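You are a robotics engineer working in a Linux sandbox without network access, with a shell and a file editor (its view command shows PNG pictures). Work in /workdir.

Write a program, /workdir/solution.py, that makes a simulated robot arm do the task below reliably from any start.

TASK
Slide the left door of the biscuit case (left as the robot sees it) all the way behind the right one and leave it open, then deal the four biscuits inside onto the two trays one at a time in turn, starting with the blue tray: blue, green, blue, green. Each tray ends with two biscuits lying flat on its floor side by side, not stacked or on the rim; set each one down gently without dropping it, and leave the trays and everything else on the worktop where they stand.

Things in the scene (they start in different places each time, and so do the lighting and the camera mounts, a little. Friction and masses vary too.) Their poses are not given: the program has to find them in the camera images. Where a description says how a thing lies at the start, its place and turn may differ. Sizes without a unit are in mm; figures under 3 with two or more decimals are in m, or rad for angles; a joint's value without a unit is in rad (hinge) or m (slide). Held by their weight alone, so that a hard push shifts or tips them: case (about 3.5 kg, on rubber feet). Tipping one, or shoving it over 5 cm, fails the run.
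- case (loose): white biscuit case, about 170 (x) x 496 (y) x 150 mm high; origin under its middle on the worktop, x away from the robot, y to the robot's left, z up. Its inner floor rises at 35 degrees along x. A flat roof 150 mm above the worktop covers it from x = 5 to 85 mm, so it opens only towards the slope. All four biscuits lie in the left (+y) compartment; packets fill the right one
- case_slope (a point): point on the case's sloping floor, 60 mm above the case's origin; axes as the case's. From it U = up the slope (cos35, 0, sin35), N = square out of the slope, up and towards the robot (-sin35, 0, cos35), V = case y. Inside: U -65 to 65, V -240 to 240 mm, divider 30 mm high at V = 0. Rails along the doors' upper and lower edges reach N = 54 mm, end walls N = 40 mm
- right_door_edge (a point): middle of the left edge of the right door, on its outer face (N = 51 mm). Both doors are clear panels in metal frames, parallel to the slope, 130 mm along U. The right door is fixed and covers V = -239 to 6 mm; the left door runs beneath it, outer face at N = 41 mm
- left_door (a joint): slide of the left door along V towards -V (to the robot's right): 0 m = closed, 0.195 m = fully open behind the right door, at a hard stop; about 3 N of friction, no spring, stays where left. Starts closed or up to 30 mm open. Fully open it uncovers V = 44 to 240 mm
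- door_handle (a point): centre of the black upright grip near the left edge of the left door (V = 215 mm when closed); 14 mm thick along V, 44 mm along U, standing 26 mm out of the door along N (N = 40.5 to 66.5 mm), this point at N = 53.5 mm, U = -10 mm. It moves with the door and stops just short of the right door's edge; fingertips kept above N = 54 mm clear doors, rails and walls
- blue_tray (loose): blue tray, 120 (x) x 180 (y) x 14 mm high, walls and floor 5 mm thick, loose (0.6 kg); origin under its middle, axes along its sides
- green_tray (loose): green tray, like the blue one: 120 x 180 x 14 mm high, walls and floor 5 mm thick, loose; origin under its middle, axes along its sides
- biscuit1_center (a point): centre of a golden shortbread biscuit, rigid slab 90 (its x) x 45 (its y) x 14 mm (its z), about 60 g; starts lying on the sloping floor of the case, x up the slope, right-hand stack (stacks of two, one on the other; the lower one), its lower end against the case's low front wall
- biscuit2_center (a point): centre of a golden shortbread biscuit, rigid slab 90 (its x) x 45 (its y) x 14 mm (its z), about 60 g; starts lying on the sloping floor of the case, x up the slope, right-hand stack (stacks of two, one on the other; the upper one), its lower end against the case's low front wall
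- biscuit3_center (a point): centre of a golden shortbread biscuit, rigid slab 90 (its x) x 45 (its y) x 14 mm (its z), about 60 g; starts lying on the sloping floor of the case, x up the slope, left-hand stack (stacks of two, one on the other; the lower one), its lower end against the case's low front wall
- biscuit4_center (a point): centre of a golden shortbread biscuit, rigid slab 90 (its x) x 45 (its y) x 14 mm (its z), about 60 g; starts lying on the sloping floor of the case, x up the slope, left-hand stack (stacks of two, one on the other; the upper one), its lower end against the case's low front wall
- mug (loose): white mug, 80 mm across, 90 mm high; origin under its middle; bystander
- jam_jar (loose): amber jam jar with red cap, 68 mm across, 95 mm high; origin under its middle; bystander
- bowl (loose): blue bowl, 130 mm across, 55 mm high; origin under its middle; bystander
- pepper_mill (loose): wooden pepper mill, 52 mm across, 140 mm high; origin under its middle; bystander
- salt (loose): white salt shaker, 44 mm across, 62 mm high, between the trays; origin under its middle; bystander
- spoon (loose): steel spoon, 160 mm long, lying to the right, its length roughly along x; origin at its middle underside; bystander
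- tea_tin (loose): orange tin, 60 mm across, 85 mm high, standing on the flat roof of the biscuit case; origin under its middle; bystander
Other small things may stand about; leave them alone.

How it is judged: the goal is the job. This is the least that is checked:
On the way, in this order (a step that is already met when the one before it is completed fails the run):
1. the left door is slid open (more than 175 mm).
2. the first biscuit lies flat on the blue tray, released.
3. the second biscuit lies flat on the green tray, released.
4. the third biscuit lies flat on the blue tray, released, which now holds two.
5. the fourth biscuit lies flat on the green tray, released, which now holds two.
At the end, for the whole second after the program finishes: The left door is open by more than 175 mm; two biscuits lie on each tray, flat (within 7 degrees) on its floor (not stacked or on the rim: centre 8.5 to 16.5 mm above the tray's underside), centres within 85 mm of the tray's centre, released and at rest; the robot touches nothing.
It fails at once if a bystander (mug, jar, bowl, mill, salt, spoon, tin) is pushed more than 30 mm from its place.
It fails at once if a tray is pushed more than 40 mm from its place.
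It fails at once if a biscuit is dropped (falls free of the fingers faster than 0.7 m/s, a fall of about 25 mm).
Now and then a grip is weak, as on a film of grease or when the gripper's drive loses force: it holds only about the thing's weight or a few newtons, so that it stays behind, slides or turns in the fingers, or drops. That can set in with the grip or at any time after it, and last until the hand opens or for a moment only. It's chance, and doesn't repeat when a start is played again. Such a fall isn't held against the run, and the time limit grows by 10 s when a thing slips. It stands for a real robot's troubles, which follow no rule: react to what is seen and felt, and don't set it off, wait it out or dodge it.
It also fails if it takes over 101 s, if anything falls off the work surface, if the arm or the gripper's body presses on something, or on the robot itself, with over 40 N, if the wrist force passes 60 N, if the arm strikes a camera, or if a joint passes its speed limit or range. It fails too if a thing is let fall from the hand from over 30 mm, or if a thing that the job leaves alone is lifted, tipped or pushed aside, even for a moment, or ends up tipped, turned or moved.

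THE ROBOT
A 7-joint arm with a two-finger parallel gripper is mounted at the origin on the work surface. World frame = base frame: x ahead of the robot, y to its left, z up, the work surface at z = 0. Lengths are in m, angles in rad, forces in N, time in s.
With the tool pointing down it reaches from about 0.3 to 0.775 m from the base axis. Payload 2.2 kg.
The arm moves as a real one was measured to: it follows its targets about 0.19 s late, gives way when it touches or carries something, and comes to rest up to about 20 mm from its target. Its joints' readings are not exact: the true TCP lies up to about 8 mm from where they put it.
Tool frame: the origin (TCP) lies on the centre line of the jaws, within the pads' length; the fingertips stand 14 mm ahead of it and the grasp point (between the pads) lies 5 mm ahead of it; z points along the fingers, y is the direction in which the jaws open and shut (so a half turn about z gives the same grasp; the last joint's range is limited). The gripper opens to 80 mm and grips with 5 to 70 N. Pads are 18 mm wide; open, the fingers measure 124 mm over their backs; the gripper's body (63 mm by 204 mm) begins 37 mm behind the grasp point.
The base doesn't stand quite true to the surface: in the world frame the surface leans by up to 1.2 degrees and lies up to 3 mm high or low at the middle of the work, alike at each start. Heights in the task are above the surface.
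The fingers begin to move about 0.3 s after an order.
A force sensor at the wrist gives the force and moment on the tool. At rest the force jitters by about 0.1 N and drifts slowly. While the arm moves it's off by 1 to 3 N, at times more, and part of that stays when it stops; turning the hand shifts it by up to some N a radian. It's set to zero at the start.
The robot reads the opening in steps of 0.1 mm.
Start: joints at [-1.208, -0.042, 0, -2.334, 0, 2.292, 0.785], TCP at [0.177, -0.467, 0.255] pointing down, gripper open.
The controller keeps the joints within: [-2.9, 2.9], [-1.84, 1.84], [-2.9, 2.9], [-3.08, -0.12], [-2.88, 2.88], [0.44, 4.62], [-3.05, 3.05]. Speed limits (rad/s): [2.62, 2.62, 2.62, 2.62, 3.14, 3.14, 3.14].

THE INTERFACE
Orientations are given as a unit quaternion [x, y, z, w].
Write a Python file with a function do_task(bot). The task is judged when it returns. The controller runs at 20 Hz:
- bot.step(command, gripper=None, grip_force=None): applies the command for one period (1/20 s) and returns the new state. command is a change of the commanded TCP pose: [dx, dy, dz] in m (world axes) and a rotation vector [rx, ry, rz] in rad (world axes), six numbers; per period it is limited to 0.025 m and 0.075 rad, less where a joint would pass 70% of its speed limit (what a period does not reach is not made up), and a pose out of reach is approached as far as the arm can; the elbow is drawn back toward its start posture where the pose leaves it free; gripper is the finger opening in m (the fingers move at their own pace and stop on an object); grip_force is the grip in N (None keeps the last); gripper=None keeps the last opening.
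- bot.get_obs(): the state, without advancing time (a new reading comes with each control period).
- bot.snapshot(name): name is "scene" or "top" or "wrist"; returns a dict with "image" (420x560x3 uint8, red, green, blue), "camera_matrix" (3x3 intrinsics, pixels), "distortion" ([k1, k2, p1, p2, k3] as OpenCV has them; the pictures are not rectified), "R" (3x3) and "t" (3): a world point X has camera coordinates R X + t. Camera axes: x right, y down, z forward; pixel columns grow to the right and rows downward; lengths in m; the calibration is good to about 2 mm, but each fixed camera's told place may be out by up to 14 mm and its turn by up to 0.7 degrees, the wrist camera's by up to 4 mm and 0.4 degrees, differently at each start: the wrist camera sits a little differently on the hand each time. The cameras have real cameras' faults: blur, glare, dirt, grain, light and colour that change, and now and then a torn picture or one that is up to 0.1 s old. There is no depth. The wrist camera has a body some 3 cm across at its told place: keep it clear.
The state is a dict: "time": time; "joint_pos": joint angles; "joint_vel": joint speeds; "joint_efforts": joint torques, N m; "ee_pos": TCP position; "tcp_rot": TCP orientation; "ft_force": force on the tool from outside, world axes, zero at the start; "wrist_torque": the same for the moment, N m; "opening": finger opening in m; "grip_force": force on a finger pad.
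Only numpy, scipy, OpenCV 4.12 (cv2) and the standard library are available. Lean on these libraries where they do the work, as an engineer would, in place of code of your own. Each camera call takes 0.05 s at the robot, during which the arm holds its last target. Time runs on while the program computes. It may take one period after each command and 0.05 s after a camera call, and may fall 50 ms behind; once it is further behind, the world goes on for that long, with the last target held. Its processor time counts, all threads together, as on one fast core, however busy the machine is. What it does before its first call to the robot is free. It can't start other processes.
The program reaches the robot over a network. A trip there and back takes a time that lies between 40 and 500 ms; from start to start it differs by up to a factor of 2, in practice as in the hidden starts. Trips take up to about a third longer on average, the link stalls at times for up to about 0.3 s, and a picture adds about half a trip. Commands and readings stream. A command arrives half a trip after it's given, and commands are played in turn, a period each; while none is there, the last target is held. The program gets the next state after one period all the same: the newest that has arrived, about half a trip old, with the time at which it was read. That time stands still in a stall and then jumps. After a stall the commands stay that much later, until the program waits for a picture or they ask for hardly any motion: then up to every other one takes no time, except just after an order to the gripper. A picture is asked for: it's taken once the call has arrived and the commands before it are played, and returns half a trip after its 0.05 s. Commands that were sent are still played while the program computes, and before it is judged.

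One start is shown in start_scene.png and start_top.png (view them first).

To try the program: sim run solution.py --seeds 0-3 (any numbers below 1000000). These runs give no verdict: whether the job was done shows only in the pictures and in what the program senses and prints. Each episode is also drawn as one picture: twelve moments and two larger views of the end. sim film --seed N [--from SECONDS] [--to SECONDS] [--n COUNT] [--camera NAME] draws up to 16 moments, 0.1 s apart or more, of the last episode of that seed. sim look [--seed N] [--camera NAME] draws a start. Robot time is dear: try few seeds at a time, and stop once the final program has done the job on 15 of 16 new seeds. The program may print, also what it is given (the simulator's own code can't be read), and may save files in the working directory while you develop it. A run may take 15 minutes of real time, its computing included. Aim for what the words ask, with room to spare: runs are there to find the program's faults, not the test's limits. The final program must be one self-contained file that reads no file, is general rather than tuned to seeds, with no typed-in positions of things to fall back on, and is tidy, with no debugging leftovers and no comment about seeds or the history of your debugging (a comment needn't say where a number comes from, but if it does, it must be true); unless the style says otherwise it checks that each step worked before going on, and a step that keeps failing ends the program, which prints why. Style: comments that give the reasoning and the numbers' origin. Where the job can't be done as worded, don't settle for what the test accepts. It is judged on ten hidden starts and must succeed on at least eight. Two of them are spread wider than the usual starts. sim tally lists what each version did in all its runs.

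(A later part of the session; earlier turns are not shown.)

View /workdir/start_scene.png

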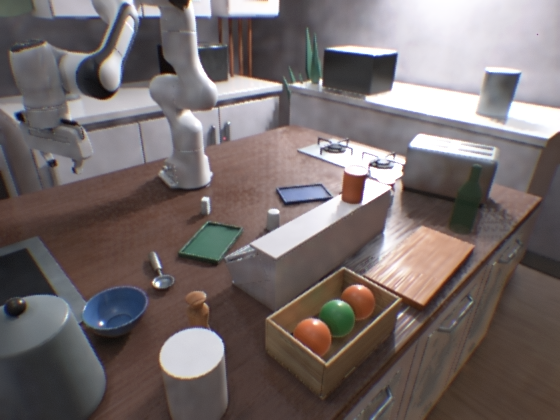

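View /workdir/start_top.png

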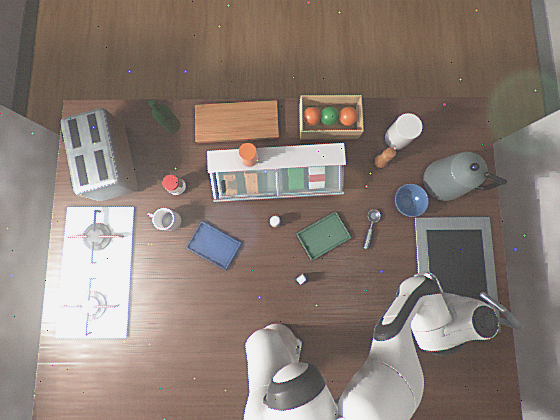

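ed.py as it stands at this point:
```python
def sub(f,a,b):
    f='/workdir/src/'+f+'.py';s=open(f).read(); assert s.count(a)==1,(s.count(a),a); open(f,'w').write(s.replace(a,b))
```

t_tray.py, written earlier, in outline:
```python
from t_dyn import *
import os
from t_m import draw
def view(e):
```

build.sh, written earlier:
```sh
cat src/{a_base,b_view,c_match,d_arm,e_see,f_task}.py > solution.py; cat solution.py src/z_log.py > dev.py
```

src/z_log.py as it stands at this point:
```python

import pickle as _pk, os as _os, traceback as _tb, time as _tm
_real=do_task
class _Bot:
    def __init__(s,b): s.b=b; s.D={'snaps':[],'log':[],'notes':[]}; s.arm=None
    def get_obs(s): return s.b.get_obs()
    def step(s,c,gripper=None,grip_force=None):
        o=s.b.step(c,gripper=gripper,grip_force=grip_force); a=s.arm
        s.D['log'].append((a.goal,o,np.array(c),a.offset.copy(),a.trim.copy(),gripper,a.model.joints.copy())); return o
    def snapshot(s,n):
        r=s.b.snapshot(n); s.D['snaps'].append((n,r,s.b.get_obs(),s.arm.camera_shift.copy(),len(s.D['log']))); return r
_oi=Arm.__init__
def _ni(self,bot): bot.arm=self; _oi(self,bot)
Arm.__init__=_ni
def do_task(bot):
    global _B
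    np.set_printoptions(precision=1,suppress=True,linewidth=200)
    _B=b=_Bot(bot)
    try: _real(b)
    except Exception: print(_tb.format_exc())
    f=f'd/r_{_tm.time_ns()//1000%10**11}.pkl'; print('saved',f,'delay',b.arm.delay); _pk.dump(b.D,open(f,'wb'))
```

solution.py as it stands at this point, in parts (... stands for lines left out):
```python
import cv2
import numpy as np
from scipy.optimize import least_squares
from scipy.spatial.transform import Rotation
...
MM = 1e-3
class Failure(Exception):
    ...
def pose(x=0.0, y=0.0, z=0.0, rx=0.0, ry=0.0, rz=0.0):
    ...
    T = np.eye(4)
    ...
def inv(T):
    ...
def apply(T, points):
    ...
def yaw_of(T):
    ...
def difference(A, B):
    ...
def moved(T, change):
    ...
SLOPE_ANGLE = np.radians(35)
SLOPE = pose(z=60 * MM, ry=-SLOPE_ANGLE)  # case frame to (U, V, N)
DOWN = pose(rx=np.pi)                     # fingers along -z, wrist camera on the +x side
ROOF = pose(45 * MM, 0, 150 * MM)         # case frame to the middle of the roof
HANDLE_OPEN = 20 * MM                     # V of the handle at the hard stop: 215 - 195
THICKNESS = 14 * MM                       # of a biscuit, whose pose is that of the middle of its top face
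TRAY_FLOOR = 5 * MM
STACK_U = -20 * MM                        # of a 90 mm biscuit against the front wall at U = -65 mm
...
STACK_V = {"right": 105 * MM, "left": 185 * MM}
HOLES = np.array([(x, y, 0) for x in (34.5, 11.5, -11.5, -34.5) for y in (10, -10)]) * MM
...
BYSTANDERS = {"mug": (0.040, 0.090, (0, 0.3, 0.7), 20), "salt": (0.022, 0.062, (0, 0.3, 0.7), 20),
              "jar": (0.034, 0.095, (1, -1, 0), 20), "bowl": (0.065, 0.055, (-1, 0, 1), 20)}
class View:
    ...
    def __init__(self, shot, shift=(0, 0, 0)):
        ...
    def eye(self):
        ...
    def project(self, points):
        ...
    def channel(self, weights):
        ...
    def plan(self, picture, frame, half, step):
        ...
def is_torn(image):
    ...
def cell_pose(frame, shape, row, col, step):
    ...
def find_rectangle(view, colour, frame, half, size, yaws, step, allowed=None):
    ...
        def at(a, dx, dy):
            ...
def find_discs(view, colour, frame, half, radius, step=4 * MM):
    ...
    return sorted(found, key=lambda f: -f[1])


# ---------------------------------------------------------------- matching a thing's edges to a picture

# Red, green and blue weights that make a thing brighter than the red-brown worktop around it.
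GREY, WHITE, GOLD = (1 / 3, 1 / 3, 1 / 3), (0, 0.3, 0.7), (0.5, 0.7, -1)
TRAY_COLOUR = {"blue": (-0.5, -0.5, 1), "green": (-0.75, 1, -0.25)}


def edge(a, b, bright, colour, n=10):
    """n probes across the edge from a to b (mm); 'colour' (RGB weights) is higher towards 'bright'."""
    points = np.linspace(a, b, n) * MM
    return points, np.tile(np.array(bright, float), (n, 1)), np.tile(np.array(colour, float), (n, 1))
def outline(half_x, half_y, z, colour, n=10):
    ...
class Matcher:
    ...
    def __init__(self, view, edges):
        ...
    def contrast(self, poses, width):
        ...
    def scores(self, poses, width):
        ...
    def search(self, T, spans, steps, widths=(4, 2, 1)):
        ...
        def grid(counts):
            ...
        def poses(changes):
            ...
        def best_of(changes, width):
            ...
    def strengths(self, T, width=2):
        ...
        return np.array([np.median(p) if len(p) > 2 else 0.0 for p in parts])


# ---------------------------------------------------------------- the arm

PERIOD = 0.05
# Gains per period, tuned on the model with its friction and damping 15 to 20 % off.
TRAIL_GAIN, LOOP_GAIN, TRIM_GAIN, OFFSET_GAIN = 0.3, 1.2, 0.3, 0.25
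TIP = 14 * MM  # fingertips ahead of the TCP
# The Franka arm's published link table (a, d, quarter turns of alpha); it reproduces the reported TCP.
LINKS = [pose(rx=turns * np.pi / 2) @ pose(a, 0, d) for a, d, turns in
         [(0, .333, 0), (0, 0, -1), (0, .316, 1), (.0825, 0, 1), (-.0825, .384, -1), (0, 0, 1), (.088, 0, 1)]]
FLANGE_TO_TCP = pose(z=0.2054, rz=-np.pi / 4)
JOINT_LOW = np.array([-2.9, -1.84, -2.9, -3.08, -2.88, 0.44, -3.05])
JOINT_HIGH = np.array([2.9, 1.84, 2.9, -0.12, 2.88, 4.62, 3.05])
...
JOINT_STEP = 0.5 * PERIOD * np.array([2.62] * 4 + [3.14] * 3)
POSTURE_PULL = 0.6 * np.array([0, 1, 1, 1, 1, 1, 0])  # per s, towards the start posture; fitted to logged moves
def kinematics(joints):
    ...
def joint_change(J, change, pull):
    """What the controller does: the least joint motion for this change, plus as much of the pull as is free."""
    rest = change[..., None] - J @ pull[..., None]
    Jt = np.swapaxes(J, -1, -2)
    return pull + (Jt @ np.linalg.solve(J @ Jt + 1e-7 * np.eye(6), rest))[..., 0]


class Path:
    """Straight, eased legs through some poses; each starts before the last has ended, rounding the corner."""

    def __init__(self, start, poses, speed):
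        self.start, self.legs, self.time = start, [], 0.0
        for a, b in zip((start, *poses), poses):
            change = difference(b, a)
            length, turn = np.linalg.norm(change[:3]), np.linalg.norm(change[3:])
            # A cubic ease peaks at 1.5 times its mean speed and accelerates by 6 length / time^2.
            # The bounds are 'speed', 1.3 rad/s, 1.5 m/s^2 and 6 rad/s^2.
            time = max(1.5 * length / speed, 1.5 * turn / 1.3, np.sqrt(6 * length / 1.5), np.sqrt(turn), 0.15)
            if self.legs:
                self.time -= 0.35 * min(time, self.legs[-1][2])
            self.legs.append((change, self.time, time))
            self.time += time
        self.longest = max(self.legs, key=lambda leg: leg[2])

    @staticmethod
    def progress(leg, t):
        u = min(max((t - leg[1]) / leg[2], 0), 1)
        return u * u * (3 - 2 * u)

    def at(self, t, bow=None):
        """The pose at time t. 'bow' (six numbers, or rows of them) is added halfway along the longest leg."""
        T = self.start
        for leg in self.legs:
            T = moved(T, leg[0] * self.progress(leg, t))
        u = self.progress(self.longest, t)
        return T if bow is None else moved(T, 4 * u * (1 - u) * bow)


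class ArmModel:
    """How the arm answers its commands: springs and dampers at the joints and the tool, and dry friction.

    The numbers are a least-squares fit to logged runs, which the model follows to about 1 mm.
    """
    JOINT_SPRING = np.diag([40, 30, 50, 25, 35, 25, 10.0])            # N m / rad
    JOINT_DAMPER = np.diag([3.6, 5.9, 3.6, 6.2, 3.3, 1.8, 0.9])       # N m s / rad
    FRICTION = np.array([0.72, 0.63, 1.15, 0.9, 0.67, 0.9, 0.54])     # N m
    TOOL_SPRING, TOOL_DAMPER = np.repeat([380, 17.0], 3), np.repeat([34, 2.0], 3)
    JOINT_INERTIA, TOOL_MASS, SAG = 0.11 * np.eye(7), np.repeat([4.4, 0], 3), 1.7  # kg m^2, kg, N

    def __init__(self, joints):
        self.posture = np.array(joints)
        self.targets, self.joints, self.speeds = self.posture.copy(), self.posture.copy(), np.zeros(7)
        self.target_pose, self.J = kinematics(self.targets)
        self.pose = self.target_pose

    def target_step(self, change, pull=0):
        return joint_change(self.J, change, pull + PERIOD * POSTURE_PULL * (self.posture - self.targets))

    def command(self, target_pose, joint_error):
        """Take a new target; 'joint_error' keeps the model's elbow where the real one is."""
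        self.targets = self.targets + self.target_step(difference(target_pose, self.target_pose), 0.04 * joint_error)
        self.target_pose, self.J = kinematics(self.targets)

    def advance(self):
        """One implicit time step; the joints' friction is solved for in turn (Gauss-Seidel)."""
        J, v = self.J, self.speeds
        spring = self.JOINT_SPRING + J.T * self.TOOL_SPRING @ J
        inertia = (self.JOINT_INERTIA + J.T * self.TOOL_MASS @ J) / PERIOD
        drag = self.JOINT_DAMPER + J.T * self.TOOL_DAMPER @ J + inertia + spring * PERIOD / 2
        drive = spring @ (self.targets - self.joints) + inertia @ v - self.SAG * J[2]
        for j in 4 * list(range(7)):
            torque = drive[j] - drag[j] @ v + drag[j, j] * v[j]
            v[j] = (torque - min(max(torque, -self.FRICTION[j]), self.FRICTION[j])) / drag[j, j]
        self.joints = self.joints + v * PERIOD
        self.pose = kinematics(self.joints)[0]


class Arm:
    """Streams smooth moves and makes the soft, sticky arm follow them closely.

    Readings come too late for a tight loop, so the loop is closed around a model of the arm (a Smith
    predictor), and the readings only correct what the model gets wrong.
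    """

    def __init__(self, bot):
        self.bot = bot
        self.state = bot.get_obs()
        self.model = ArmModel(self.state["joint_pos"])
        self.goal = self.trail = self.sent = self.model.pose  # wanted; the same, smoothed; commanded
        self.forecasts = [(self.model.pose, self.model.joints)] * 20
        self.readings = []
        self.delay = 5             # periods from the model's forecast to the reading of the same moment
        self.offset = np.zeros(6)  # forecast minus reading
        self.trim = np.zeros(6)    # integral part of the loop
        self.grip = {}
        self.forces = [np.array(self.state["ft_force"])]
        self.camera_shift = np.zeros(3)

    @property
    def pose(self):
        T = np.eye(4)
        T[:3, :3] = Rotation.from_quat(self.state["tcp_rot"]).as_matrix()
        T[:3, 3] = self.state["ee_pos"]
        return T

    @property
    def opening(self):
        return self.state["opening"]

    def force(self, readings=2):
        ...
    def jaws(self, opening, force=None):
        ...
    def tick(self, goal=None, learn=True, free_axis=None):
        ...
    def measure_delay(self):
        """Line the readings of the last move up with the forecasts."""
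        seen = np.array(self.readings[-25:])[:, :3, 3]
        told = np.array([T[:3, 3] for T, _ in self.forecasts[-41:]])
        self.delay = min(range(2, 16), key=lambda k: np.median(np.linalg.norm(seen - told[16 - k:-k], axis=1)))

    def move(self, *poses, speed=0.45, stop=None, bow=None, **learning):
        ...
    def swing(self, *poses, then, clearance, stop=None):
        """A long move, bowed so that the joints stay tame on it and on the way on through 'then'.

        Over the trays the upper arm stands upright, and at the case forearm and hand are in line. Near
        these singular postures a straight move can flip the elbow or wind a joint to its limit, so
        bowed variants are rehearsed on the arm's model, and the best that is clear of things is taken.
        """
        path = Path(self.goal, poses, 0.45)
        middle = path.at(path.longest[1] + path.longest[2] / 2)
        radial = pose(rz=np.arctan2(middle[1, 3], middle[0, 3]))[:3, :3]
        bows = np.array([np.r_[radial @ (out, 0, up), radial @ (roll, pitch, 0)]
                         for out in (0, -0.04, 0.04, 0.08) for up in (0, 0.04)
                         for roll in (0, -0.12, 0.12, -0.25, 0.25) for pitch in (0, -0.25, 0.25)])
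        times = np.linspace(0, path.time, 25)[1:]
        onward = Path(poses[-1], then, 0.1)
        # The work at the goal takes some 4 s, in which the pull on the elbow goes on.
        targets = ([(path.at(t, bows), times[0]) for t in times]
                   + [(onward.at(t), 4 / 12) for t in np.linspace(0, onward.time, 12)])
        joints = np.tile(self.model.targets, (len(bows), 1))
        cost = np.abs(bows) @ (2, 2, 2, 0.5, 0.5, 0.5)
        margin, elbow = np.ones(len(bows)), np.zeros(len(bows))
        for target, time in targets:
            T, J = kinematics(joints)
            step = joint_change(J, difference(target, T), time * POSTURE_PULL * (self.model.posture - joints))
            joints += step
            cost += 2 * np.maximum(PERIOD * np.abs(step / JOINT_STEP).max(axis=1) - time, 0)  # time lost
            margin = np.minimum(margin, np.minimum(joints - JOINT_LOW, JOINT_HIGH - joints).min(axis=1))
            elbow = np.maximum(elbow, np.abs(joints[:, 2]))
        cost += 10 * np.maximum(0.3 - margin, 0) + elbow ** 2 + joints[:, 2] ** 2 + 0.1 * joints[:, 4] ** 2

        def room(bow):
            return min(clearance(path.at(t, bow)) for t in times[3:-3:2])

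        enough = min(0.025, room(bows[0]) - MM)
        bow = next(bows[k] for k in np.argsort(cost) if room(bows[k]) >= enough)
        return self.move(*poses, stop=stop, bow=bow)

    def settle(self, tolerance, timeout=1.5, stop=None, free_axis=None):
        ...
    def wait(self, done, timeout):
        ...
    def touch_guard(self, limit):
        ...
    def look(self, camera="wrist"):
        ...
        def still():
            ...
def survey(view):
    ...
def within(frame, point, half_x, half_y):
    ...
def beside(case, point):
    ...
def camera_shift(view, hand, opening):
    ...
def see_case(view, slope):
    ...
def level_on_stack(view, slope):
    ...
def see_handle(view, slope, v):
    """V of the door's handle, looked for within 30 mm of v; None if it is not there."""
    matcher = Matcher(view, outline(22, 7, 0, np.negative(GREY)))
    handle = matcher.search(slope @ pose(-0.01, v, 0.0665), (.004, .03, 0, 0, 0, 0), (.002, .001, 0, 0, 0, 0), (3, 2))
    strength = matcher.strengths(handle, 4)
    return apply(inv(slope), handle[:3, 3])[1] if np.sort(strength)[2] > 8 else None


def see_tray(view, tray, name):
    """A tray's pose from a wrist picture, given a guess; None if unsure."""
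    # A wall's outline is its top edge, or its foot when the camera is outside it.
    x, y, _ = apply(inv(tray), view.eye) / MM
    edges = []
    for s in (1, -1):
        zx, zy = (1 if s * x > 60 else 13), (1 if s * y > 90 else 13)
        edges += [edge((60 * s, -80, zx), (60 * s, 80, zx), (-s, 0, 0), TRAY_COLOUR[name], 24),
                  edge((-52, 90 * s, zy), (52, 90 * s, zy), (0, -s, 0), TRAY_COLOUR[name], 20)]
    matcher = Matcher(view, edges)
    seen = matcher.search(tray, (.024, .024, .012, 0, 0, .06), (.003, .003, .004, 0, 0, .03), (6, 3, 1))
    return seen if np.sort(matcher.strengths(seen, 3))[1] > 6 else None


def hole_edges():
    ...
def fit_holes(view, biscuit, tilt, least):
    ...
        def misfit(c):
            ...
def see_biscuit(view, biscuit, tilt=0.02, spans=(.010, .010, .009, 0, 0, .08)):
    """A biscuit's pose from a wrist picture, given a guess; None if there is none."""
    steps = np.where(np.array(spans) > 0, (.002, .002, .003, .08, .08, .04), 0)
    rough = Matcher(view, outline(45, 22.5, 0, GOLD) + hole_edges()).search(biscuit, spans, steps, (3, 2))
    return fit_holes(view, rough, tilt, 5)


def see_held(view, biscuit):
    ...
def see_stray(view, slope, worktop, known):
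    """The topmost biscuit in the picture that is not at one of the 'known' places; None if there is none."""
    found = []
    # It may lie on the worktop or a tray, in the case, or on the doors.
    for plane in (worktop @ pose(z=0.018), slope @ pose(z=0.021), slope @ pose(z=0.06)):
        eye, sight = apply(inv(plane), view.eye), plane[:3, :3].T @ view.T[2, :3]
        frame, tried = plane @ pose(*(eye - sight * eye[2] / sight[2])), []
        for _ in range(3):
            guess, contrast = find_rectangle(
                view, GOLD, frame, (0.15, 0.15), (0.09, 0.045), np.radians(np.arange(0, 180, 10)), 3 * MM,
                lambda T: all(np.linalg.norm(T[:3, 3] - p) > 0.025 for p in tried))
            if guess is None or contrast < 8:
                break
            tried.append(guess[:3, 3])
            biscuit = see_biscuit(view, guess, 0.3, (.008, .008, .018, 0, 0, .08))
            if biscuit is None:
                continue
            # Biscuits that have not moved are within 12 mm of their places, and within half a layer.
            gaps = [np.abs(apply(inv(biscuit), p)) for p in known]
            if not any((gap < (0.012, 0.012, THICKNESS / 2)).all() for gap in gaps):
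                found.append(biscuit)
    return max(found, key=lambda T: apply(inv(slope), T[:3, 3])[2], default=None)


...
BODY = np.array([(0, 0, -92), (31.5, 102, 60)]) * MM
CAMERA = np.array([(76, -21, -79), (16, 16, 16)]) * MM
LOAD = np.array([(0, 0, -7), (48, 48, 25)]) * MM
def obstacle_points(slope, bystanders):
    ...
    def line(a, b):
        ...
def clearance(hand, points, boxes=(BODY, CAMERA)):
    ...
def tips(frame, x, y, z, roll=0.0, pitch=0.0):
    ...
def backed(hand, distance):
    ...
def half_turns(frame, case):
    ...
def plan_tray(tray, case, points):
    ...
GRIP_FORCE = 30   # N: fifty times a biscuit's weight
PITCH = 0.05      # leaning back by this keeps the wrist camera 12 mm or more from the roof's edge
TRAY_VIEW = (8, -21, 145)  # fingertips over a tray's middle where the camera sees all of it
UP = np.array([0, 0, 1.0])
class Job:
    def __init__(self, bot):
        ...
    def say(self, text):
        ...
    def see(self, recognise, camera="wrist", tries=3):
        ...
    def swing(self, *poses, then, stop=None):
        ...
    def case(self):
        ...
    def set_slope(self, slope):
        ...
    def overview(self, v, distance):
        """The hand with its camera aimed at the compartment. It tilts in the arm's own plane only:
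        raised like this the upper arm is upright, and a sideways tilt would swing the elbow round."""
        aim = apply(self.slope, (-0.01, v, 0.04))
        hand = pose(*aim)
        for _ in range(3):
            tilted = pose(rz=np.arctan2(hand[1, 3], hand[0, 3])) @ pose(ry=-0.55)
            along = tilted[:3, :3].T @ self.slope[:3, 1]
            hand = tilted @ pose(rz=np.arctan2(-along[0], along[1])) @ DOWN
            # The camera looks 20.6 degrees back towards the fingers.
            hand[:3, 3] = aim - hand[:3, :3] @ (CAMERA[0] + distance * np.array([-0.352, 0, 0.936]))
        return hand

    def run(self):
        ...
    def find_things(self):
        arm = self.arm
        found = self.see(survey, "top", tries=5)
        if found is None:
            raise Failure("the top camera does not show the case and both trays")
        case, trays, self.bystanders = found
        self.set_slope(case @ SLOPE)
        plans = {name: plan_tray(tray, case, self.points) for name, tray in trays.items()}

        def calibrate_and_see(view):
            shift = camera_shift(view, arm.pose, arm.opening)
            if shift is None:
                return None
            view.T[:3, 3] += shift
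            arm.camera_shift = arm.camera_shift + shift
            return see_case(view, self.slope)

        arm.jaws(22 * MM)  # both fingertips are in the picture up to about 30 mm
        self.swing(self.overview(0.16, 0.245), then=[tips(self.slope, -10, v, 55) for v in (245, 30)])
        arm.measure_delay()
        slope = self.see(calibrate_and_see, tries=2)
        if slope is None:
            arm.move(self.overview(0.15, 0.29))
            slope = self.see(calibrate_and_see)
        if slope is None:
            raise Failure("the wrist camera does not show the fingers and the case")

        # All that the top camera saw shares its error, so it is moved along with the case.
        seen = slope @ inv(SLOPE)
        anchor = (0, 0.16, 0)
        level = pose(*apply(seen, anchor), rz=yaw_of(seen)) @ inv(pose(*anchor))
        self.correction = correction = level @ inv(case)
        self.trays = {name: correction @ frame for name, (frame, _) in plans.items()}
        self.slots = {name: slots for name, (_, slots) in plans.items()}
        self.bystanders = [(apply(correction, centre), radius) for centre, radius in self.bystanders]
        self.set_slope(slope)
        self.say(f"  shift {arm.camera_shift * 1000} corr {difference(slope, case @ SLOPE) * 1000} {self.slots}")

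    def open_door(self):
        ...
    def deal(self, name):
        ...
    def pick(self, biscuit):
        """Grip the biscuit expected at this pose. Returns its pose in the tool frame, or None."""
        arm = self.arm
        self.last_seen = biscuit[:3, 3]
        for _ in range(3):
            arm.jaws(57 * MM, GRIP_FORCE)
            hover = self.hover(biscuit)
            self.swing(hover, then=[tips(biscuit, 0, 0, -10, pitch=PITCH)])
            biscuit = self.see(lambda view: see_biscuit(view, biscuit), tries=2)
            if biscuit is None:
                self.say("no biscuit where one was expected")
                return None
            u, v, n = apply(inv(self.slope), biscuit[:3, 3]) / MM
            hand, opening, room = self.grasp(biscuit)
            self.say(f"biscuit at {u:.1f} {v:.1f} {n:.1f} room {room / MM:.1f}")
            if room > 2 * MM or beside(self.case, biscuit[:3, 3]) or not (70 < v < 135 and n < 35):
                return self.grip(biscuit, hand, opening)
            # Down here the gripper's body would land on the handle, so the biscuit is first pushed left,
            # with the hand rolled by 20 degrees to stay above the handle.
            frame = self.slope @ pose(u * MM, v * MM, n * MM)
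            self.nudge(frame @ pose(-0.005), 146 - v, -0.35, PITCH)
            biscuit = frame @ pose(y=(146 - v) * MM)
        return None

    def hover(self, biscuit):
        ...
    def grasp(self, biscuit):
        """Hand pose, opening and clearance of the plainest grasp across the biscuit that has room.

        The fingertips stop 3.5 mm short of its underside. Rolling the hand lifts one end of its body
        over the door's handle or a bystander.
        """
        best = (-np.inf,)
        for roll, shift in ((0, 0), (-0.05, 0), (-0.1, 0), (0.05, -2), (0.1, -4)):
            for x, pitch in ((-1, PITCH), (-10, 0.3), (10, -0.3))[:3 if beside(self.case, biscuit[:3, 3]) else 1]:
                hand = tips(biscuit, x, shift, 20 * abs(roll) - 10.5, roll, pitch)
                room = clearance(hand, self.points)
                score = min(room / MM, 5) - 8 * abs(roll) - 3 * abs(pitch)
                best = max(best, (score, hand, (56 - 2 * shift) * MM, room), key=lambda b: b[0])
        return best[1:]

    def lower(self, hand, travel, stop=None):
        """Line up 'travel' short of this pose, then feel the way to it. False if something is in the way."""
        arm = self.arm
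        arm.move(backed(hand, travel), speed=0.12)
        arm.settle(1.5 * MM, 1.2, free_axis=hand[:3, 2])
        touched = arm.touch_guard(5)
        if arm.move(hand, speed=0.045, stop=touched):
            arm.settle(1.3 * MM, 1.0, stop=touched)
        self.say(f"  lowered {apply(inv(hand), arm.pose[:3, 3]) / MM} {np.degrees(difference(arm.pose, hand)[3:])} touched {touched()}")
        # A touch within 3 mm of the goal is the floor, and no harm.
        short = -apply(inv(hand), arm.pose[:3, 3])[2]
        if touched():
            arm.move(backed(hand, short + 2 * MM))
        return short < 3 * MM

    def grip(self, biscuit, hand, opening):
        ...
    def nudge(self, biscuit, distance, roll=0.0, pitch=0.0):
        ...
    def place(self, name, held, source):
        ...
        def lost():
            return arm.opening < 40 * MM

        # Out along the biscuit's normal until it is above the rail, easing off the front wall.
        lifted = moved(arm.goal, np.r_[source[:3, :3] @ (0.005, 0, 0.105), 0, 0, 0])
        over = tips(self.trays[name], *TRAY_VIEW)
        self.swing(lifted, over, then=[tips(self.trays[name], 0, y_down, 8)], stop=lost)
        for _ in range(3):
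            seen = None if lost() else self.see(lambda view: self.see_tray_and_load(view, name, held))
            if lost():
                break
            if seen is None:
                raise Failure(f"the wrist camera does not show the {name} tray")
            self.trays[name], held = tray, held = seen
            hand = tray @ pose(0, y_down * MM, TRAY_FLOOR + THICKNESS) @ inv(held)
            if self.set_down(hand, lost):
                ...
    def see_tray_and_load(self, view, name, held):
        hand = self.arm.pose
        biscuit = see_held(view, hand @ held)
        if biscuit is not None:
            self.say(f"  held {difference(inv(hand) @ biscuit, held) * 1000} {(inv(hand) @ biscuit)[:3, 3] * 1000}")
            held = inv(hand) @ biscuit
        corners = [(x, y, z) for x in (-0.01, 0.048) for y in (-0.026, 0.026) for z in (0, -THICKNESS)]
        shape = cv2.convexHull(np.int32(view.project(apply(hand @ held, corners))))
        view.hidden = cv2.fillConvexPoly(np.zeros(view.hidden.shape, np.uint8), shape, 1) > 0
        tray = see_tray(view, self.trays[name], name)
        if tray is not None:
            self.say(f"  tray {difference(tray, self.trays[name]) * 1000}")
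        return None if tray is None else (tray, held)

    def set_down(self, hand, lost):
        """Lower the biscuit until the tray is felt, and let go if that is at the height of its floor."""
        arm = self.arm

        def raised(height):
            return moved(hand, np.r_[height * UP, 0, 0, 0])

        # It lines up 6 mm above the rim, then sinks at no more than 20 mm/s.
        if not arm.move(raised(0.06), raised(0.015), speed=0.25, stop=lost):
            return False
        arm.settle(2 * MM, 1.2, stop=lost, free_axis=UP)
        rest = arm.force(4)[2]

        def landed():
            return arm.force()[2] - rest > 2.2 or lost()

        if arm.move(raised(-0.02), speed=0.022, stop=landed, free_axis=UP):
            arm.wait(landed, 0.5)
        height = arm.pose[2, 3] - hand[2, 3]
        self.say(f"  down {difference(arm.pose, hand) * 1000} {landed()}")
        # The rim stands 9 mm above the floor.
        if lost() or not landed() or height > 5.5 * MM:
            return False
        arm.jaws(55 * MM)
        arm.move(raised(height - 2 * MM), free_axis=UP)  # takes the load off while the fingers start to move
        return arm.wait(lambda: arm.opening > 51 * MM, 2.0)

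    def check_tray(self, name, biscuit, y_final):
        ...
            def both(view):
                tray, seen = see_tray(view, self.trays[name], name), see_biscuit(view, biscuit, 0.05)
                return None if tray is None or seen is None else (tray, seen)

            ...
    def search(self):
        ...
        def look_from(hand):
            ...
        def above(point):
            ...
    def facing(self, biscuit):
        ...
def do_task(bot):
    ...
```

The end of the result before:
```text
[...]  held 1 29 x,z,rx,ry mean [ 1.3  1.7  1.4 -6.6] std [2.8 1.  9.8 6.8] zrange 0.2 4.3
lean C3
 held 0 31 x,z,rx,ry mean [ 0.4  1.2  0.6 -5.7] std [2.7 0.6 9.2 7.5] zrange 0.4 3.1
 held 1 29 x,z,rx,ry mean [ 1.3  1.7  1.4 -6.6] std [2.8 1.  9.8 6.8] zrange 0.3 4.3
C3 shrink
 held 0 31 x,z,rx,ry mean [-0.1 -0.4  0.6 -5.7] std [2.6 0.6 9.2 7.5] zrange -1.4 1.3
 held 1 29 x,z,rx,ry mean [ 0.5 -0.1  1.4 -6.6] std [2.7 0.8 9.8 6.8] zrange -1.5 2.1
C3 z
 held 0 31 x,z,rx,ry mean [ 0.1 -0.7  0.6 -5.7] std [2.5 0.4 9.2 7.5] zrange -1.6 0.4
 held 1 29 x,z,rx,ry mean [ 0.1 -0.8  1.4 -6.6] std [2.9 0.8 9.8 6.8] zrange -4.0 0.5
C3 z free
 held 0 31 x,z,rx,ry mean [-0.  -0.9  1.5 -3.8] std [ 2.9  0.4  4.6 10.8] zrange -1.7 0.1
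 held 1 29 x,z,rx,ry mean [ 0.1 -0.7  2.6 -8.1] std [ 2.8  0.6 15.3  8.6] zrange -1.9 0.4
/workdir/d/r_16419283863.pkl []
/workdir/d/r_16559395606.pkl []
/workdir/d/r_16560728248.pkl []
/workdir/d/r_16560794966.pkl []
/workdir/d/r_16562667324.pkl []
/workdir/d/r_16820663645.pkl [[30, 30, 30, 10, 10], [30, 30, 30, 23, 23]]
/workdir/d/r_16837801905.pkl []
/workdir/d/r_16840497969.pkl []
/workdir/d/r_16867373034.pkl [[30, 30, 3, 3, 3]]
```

```bash
cd /workdir; python3 - <<'E'
from ed import sub
sub('c_match','TRAY_COLOUR = {','NOT_RED = (-1, 0.9, 0.3)\nTRAY_COLOUR = {')
sub('e_see','def see_tray(view, tray, name):','def see_tray(view, tray):')
sub('e_see','''    # A wall's outline is its top edge, or its foot when the camera is outside it.
''','''    # A wall's outline is its rounded top edge, seen at about z = 12 mm, or 8 mm when the camera is outside
    # the wall (chosen so that the tray's height agrees with that of biscuits lying on it).
''')
sub('e_see','''(1 if s * x > 60 else 13), (1 if s * y > 90 else 13)
        edges += [edge((60 * s, -80, zx), (60 * s, 80, zx), (-s, 0, 0), TRAY_COLOUR[name], 24),
                  edge((-52, 90 * s, zy), (52, 90 * s, zy), (0, -s, 0), TRAY_COLOUR[name], 20)]''','''(8 if s * x > 60 else 12), (8 if s * y > 90 else 12)
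        edges += [edge((60 * s, -85, zx), (60 * s, 85, zx), (-s, 0, 0), NOT_RED, 24),
                  edge((-56, 90 * s, zy), (56, 90 * s, zy), (0, -s, 0), NOT_RED, 24)]''')
sub('e_see','''    seen = matcher.search(tray, (.024, .024, .012, 0, 0, .06), (.003, .003, .004, 0, 0, .03), (6, 3, 1))
''','''    level = pose(*tray[:3, 3], rz=yaw_of(tray))
    seen = matcher.search(level, (.027, .027, .016, 0, 0, .06), (.003, .003, .004, 0, 0, .03), (6, 3, 1))
    # The worktop's lean and the joints' errors tilt it by a degree or two.
    seen = matcher.search(seen, (0, 0, .002, .03, .03, 0), (.001, .001, .002, .015, .015, .005), (2, 1))
''')
sub('e_see','''    rough = Matcher(view, outline(45, 22.5, 0, GOLD) + hole_edges()).search(biscuit, spans, steps, (3, 2))
    return fit_holes(view, rough, tilt, 5)
''','''    matcher = Matcher(view, outline(45, 22.5, 0, GOLD) + hole_edges())
    seen = fit_holes(view, matcher.search(biscuit, spans, steps, (3, 2)), tilt, 5)
    if seen is None:
        return None
    # Six of the holes also fit one row further along; the ends and the other two tell which is right.
    rows = np.array([seen @ pose(x) for x in (0, -0.023, 0.023)])
    best = np.argmax(matcher.scores(rows, 3))
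    return seen if best == 0 else fit_holes(view, rows[best], tilt, 5)
''')
sub('f_task','see_tray(view, self.trays[name], name)\n        if tray','see_tray(view, self.trays[name])\n        if tray')
sub('f_task','see_tray(view, self.trays[name], name), see','see_tray(view, self.trays[name]), see')
sub('f_task','        arm.measure_delay()\n','')
sub('d_arm','''        self.delay = 5             # periods from the model's forecast to the reading of the same moment
''','''        self.delays = [5, 5]       # periods from the model's forecast to the reading of the same moment
''')
sub('d_arm','''    @property
    def opening''','''    @property
    def delay(self):
        # A stall of the link makes single measurements too long, hence the lower median.
        return sorted(self.delays)[(len(self.delays) - 1) // 2]

    @property
    def opening''')
sub('d_arm','''        self.delay = min(range(2, 16), key=lambda k: np.median(np.linalg.norm(seen - told[16 - k:-k], axis=1)))
''','''        misfit = {k: np.median(np.linalg.norm(seen - told[16 - k:-k], axis=1)) for k in range(2, 16)}
        self.delays.append(min(misfit, key=misfit.get))
''')
sub('d_arm','''        return self.move(*poses, stop=stop, bow=bow)
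''','''        finished = self.move(*poses, stop=stop, bow=bow)
        if finished and path.time > 1.3:
            self.measure_delay()
        return finished
''')
sub('d_arm','0.3, 1.2, 0.3, 0.25','0.3, 1.2, 0.3, 0.2');sub('d_arm','[5, 5]       #','[5]          #')
sub('z_log','b.arm.delay)','b.arm.delays)')
sub('f_task','''            arm.settle(1.3 * MM, 1.0, stop=touched)''','''            arm.settle(1.3 * MM, 1.0, stop=touched) or touched() or arm.settle(2.5 * MM, 1.5, stop=touched)''')
sub('f_task','return short < 3 * MM','return short < 3.5 * MM');sub('f_task','within 3 mm of the goal','within 3.5 mm of the goal')
sub('f_task','(-0.05, 0), (-0.1, 0), (0.05, -2), (0.1, -4)','(-0.05, 0), (-0.11, 0), (-0.16, 0), (0.05, -2), (0.1, -4)')
sub('f_task','20 * abs(roll) - 10.5','12 * abs(roll) - 10.7')
sub('f_task','score = min(room / MM, 5) - 8 * abs(roll) - 3 * abs(pitch)','score = min(room / MM, 3 if roll < 0 else 5) - 20 * abs(roll) - 3 * abs(pitch)')
sub('f_task','and n < 35','and n < 21');sub('f_task','if room > 2 * MM or','if room > 3 * MM or')
sub('f_task','''        for _ in range(3):
            seen = None if lost()''','''        # The rim stands 9 mm above the floor. If a second look changes nothing, the check after letting go decides.
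        for highest in (5.5 * MM, 12 * MM, 12 * MM):
            seen = None if lost()''')
sub('f_task','self.set_down(hand, lost)','self.set_down(hand, highest, lost)');sub('f_task','def set_down(self, hand, lost)','def set_down(self, hand, highest, lost)')
sub('f_task','''        # The rim stands 9 mm above the floor.
        if lost() or not landed() or height > 5.5 * MM:''','''        if lost() or not landed() or height > highest:''')
E
bash build.sh; python3 -c "
from t_tray import *
evaluate(lambda v,T,n:see_tray(v,T))
D=pickle.load(open('d/r_16867373034.pkl','rb'))
n,s,o,sh,i=D['snaps'][19];v=View(s,sh);G=D['log'][i-1][0];B=G@DOWN@pose(.004,0,-.076)
print(see_biscuit(v,B)[:3,3]*1000,B[:3,3]*1000)
"; sim run dev.py --seeds 6,51,100,101 | grep -v -e ' held ' -e ' tray \['
```

```text
 held 0 31 x,z,rx,ry mean [ 0.3 -0.1  1.6 -1.2] std [ 2.8  0.4  3.9 11.3] zrange -0.9 1.1
 held 1 29 x,z,rx,ry mean [ 0.5  0.1  5.2 -6.9] std [ 2.8  0.5 16.4  8.3] zrange -1.2 1.2
[635.3 179.6  70.5] [618.9 181.7  59.2]
seed 6: ran (80.66 s, 2.02 s of it while the program computed)
  peaks (forces smoothed over 0.04 s; joint_speed as a share of its limit): {'wrist_N': 12.24, 'joint_speed': 0.63}
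  printed:
      3.7 s    shift [ 2.6 -0.4 -3.5] corr [10.5  8.3  8.5 -6.2  1.6  9.2] {'blue': [(-10, 31), (-37, -37)], 'green': [(36, 36), (-36, -36)]}
     11.0 s  the door is open: handle at V = 19 mm
     12.1 s  biscuit at -20.4 97.0 27.2 room 2.8
     14.2 s    lowered [ 0.5  0.4 -0.7] [ 0.2 -0.2 -0.4] touched False
     20.8 s    down [-0.  -0.1  1.4  2.5 -2.3 -0.1] True
     25.0 s    lowered [ 0.3  0.9 -0.1] [-0.1  0.1 -0. ] touched False
     28.5 s    lies [-2.7 36.5 19.8 -0.3 -0.3 -5.4]
     28.5 s  biscuit 1 lies on the blue tray
     31.1 s  biscuit at -19.9 179.7 28.7 room 10.3
     33.6 s    lowered [ 0.4 -2.1 -0.5] [-0.1 -0.2  0. ] touched False
     41.3 s    down [-0.5  0.4 -0.5  1.9  0.8  2.5] True
     43.9 s    lies [ -2.3  32.   19.    0.2 -21.4   3.7]
     43.9 s  biscuit 2 lies on the green tray
     47.2 s  biscuit at -17.4 181.7 14.9 room 8.5
     50.1 s    lowered [-0.7  0.7 -0.7] [-0.2  0.   0.1] touched False
     56.3 s    down [ 0.3  0.3  0.7  2.3 -1.1 -1.1] True
     58.7 s    lies [ -2.  -35.2  19.3   8.5   1.   -7. ]
     58.7 s  biscuit 3 lies on the blue tray
     61.3 s  biscuit at -18.8 96.9 13.3 room -5.4
     64.0 s    lowered [-0.1  0.1 -1.2] [-0.2  0.1  0.2] touched False
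     67.2 s  biscuit at -17.9 152.4 14.0 room 7.9
     70.1 s    lowered [ 0.4  0.8 -0.4] [0.1 0.2 0.1] touched False
     76.7 s    down [-0.6  0.5 -0.3  0.  -0.5  4.2] True
     79.1 s    lies [ -0.9 -39.   18.6   3.9 -16.9   8. ]
     79.1 s  biscuit 4 lies on the green tray
    saved d/r_17127181123.pkl delay [5, 8, 10, 5, 6, 5, 9, 5, 8]
seed 51: ran (83.69 s, 2.55 s of it while the program computed)
  peaks (forces smoothed over 0.04 s; joint_speed as a share of its limit): {'wrist_N': 10.57, 'joint_speed': 0.56}
  printed:
      3.5 s    shift [ 0.1 -2.3  2.8] corr [  9.2 -10.3  11.3 -11.4   0.8  16.4] {'blue': [(36, 36), (-36, -36)], 'green': [(10, -31), (37, 37)]}
     10.8 s  the door is open: handle at V = 20 mm
     11.9 s  biscuit at -20.2 100.7 28.1 room 3.7
     13.8 s    lowered [-0.6  0.3 -1.1] [-0.1  0.1 -0.1] touched False
     19.8 s    down [-1.4 -1.4 -0.1  0.6  0.2 -0.1] True
     22.2 s    lies [ 2.2 34.6 19.3  0.   6.   0.4]
     22.2 s  biscuit 1 lies on the blue tray
     24.4 s  biscuit at -19.6 183.3 29.3 room 10.3
     26.6 s    lowered [-0.5 -0.5 -1. ] [ 0.2 -0.  -0.1] touched False
     27.7 s  the biscuit slipped from the fingers
     29.8 s  found at [569.  173.4  83.6] [ -0.1 -36.7  -3. ]
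     32.0 s  biscuit at -18.9 182.1 29.5 room 11.0
     34.9 s    lowered [-0.3 -0.1 -1.1] [-0.2 -0.   0. ] touched False
     41.8 s    down [-0.8  1.2  1.2  0.6 -0.3  1.5] True
     45.3 s    lowered [-0.4 -0.8 -1. ] [0.  0.1 0. ] touched False
     49.0 s    lies [  1.1 -33.6  19.4   4.4   4.3  -5.9]
     49.0 s  biscuit 2 lies on the green tray
     52.3 s  biscuit at -18.6 184.6 15.6 room 9.0
     54.5 s    lowered [-0.7  1.   0.2] [-0.1 -0.1 -0. ] touched False
     60.5 s    down [-1.  -1.1 -0.9 -0.3 -0.4  0.9] True
     62.9 s    lies [  2.5 -36.1  20.   10.9  -2.8  -6.1]
     62.9 s  biscuit 3 lies on the blue tray
     65.0 s  biscuit at -20.2 99.2 14.1 room -6.1
     68.0 s    lowered [-0.6 -1.2 -0.6] [0.1 0.1 0. ] touched False
     71.7 s  biscuit at -20.0 149.8 15.0 room 5.7
     73.6 s    lowered [-0.5  0.2 -1.2] [ 0.   0.  -0.1] touched False
     79.8 s    down [-0.9  0.5  0.1 -0.8 -0.4  1. ] True
     82.1 s    lies [-0.2 35.1 19.8 -7.1 -0.4  1.3]
     82.1 s  biscuit 4 lies on the green tray
    saved d/r_17136226700.pkl delay [5, 4, 5, 8, 4, 6, 4]
seed 100: ran (92.52 s, 2.36 s of it while the program computed)
  peaks (forces smoothed over 0.04 s; joint_speed as a share of its limit): {'wrist_N': 12.23, 'joint_speed': 0.72}
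  printed:
      3.9 s    shift [2.1 1.9 0.1] corr [10.8 23.3 11.1 -2.1 -0.5  3.1] {'blue': [(36, 36), (-36, -36)], 'green': [(-10, 31), (-37, -37)]}
     10.6 s  the door is open: handle at V = 21 mm
     11.9 s  biscuit at -19.9 100.0 28.5 room 5.2
     14.6 s    lowered [ 0.3 -0.  -1.2] [-0. -0. -0.] touched False
     21.7 s    down [ 0.7  1.4  0.2 -1.4 -2.2 -4.7] True
     24.0 s    lies [ 2.3 30.5 19.1  2.7  7.   2. ]
     24.0 s  biscuit 1 lies on the blue tray
     27.3 s  biscuit at -19.0 184.7 29.2 room 11.2
     30.5 s    lowered [ 1.3 -0.9  0.3] [ 0.1 -0.3  0.1] touched False
     37.2 s    down [ 0.2 -0.4 -0.7 -0.1  0.7  8. ] True
     41.3 s    lowered [-0.1  0.8 -0.6] [ 0.3  0.  -0.2] touched False
     44.9 s    lies [  3.1  36.7  19.3  -8.    0.5 -23.8]
     44.9 s  biscuit 2 lies on the green tray
     47.2 s  biscuit at -20.2 187.5 14.7 room 8.2
     50.4 s    lowered [-0.2 -0.2 -1.7] [ 0.   0.1 -0. ] touched False
     57.0 s    down [-3.7  1.2 -1.3  1.6 -0.7 12.9] True
     59.4 s    lies [  4.5 -40.5  18.9  -1.   10.6  16.8]
     59.4 s  biscuit 3 lies on the blue tray
     62.7 s  biscuit at -19.5 102.8 14.4 room -3.7
     65.8 s    lowered [-2.  -4.6 -8. ] [ 0.7  0.2 -0.3] touched True
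     68.1 s  no biscuit where one was expected
     70.9 s  found at [577.5 154.9  70.8] [  4.4 -36.1  12.2]
     72.9 s  biscuit at -20.4 99.4 13.8 room -5.0
     76.0 s    lowered [-0.1 -0.3 -0.3] [-0.4  0.1 -0.3] touched False
     79.8 s  biscuit at -19.7 148.5 14.6 room 6.5
     82.4 s    lowered [ 0.8 -0.7 -1.2] [ 0.1 -0.1  0. ] touched False
     88.6 s    down [ 0.2 -0.6 -1.4 -3.  -1.8  3.4] True
     91.0 s    lies [  1.8 -33.5  19.2  -6.5   6.7  -2.8]
     91.0 s  biscuit 4 lies on the green tray
    saved d/r_17137539421.pkl delay [5, 6, 2, 8, 15, 2, 8, 7]
seed 101: ran (71.39 s, 1.85 s of it while the program computed)
  peaks (forces smoothed over 0.04 s; joint_speed as a share of its limit): {'wrist_N': 9.89, 'joint_speed': 0.5}
  printed:
      3.7 s    shift [ 1.2  1.  -1. ] corr [  7.1   4.8  12.  -10.8  -0.2  15.4] {'blue': [(36, 36), (-36, -36)], 'green': [(36, 36), (-36, -36)]}
     10.6 s  the door is open: handle at V = 20 mm
     11.8 s  biscuit at -19.7 99.4 28.3 room 4.4
     14.2 s    lowered [-0.1 -0.5 -1. ] [0. 0. 0.] touched False
     20.2 s    down [ 0.2  0.1 -0.9  1.  -0.9  0. ] True
     22.6 s    lies [ 2.  35.3 18.9  1.8  7.1 -7.6]
     22.6 s  biscuit 1 lies on the blue tray
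     24.6 s  biscuit at -18.6 183.4 29.1 room 11.7
     26.6 s    lowered [-0.2  0.2 -1.2] [-0.2 -0.   0.2] touched False
     33.7 s    down [-1.   0.4 -0.5 -1.4 -1.3 -0.1] True
     36.1 s    lies [ 3.1 37.6 19.2  3.7  0.3 -8.6]
     36.1 s  biscuit 2 lies on the green tray
     39.1 s  biscuit at -20.4 179.7 15.0 room 8.0
     41.1 s    lowered [-0.6 -0.3 -1.1] [ 0.4  0.1 -0.3] touched False
     47.2 s    down [-1.7 -1.1  0.1  0.9  0.  -3.5] True
     49.6 s    lies [  1.  -36.4  19.2   1.    7.2  -3. ]
     49.6 s  biscuit 3 lies on the blue tray
     51.7 s  biscuit at -19.4 105.1 14.2 room -4.2
     54.8 s    lowered [-0.2 -0.5 -1.2] [ 0. -0.  0.] touched False
     58.3 s  biscuit at -18.9 147.0 14.8 room 6.4
     60.2 s    lowered [ 0.1 -0.4 -1.2] [ 0. -0.  0.] touched False
     67.1 s    down [-1.   0.6 -1.3 -0.9  0.9  0.1] True
     69.8 s    lies [  4.8 -32.3  18.9  -7.1   1.1  -1. ]
     69.8 s  biscuit 4 lies on the green tray
    saved d/r_17118371542.pkl delay [5, 5, 5, 7, 5, 5, 5]
seed 6 drawn, picture: /workdir/pics/film_22_6.png
seed 51 drawn, picture: /workdir/pics/film_22_51.png
seed 100 drawn, picture: /workdir/pics/film_22_100.png
seed 101 drawn, picture: /workdir/pics/film_22_101.png
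4 run
```

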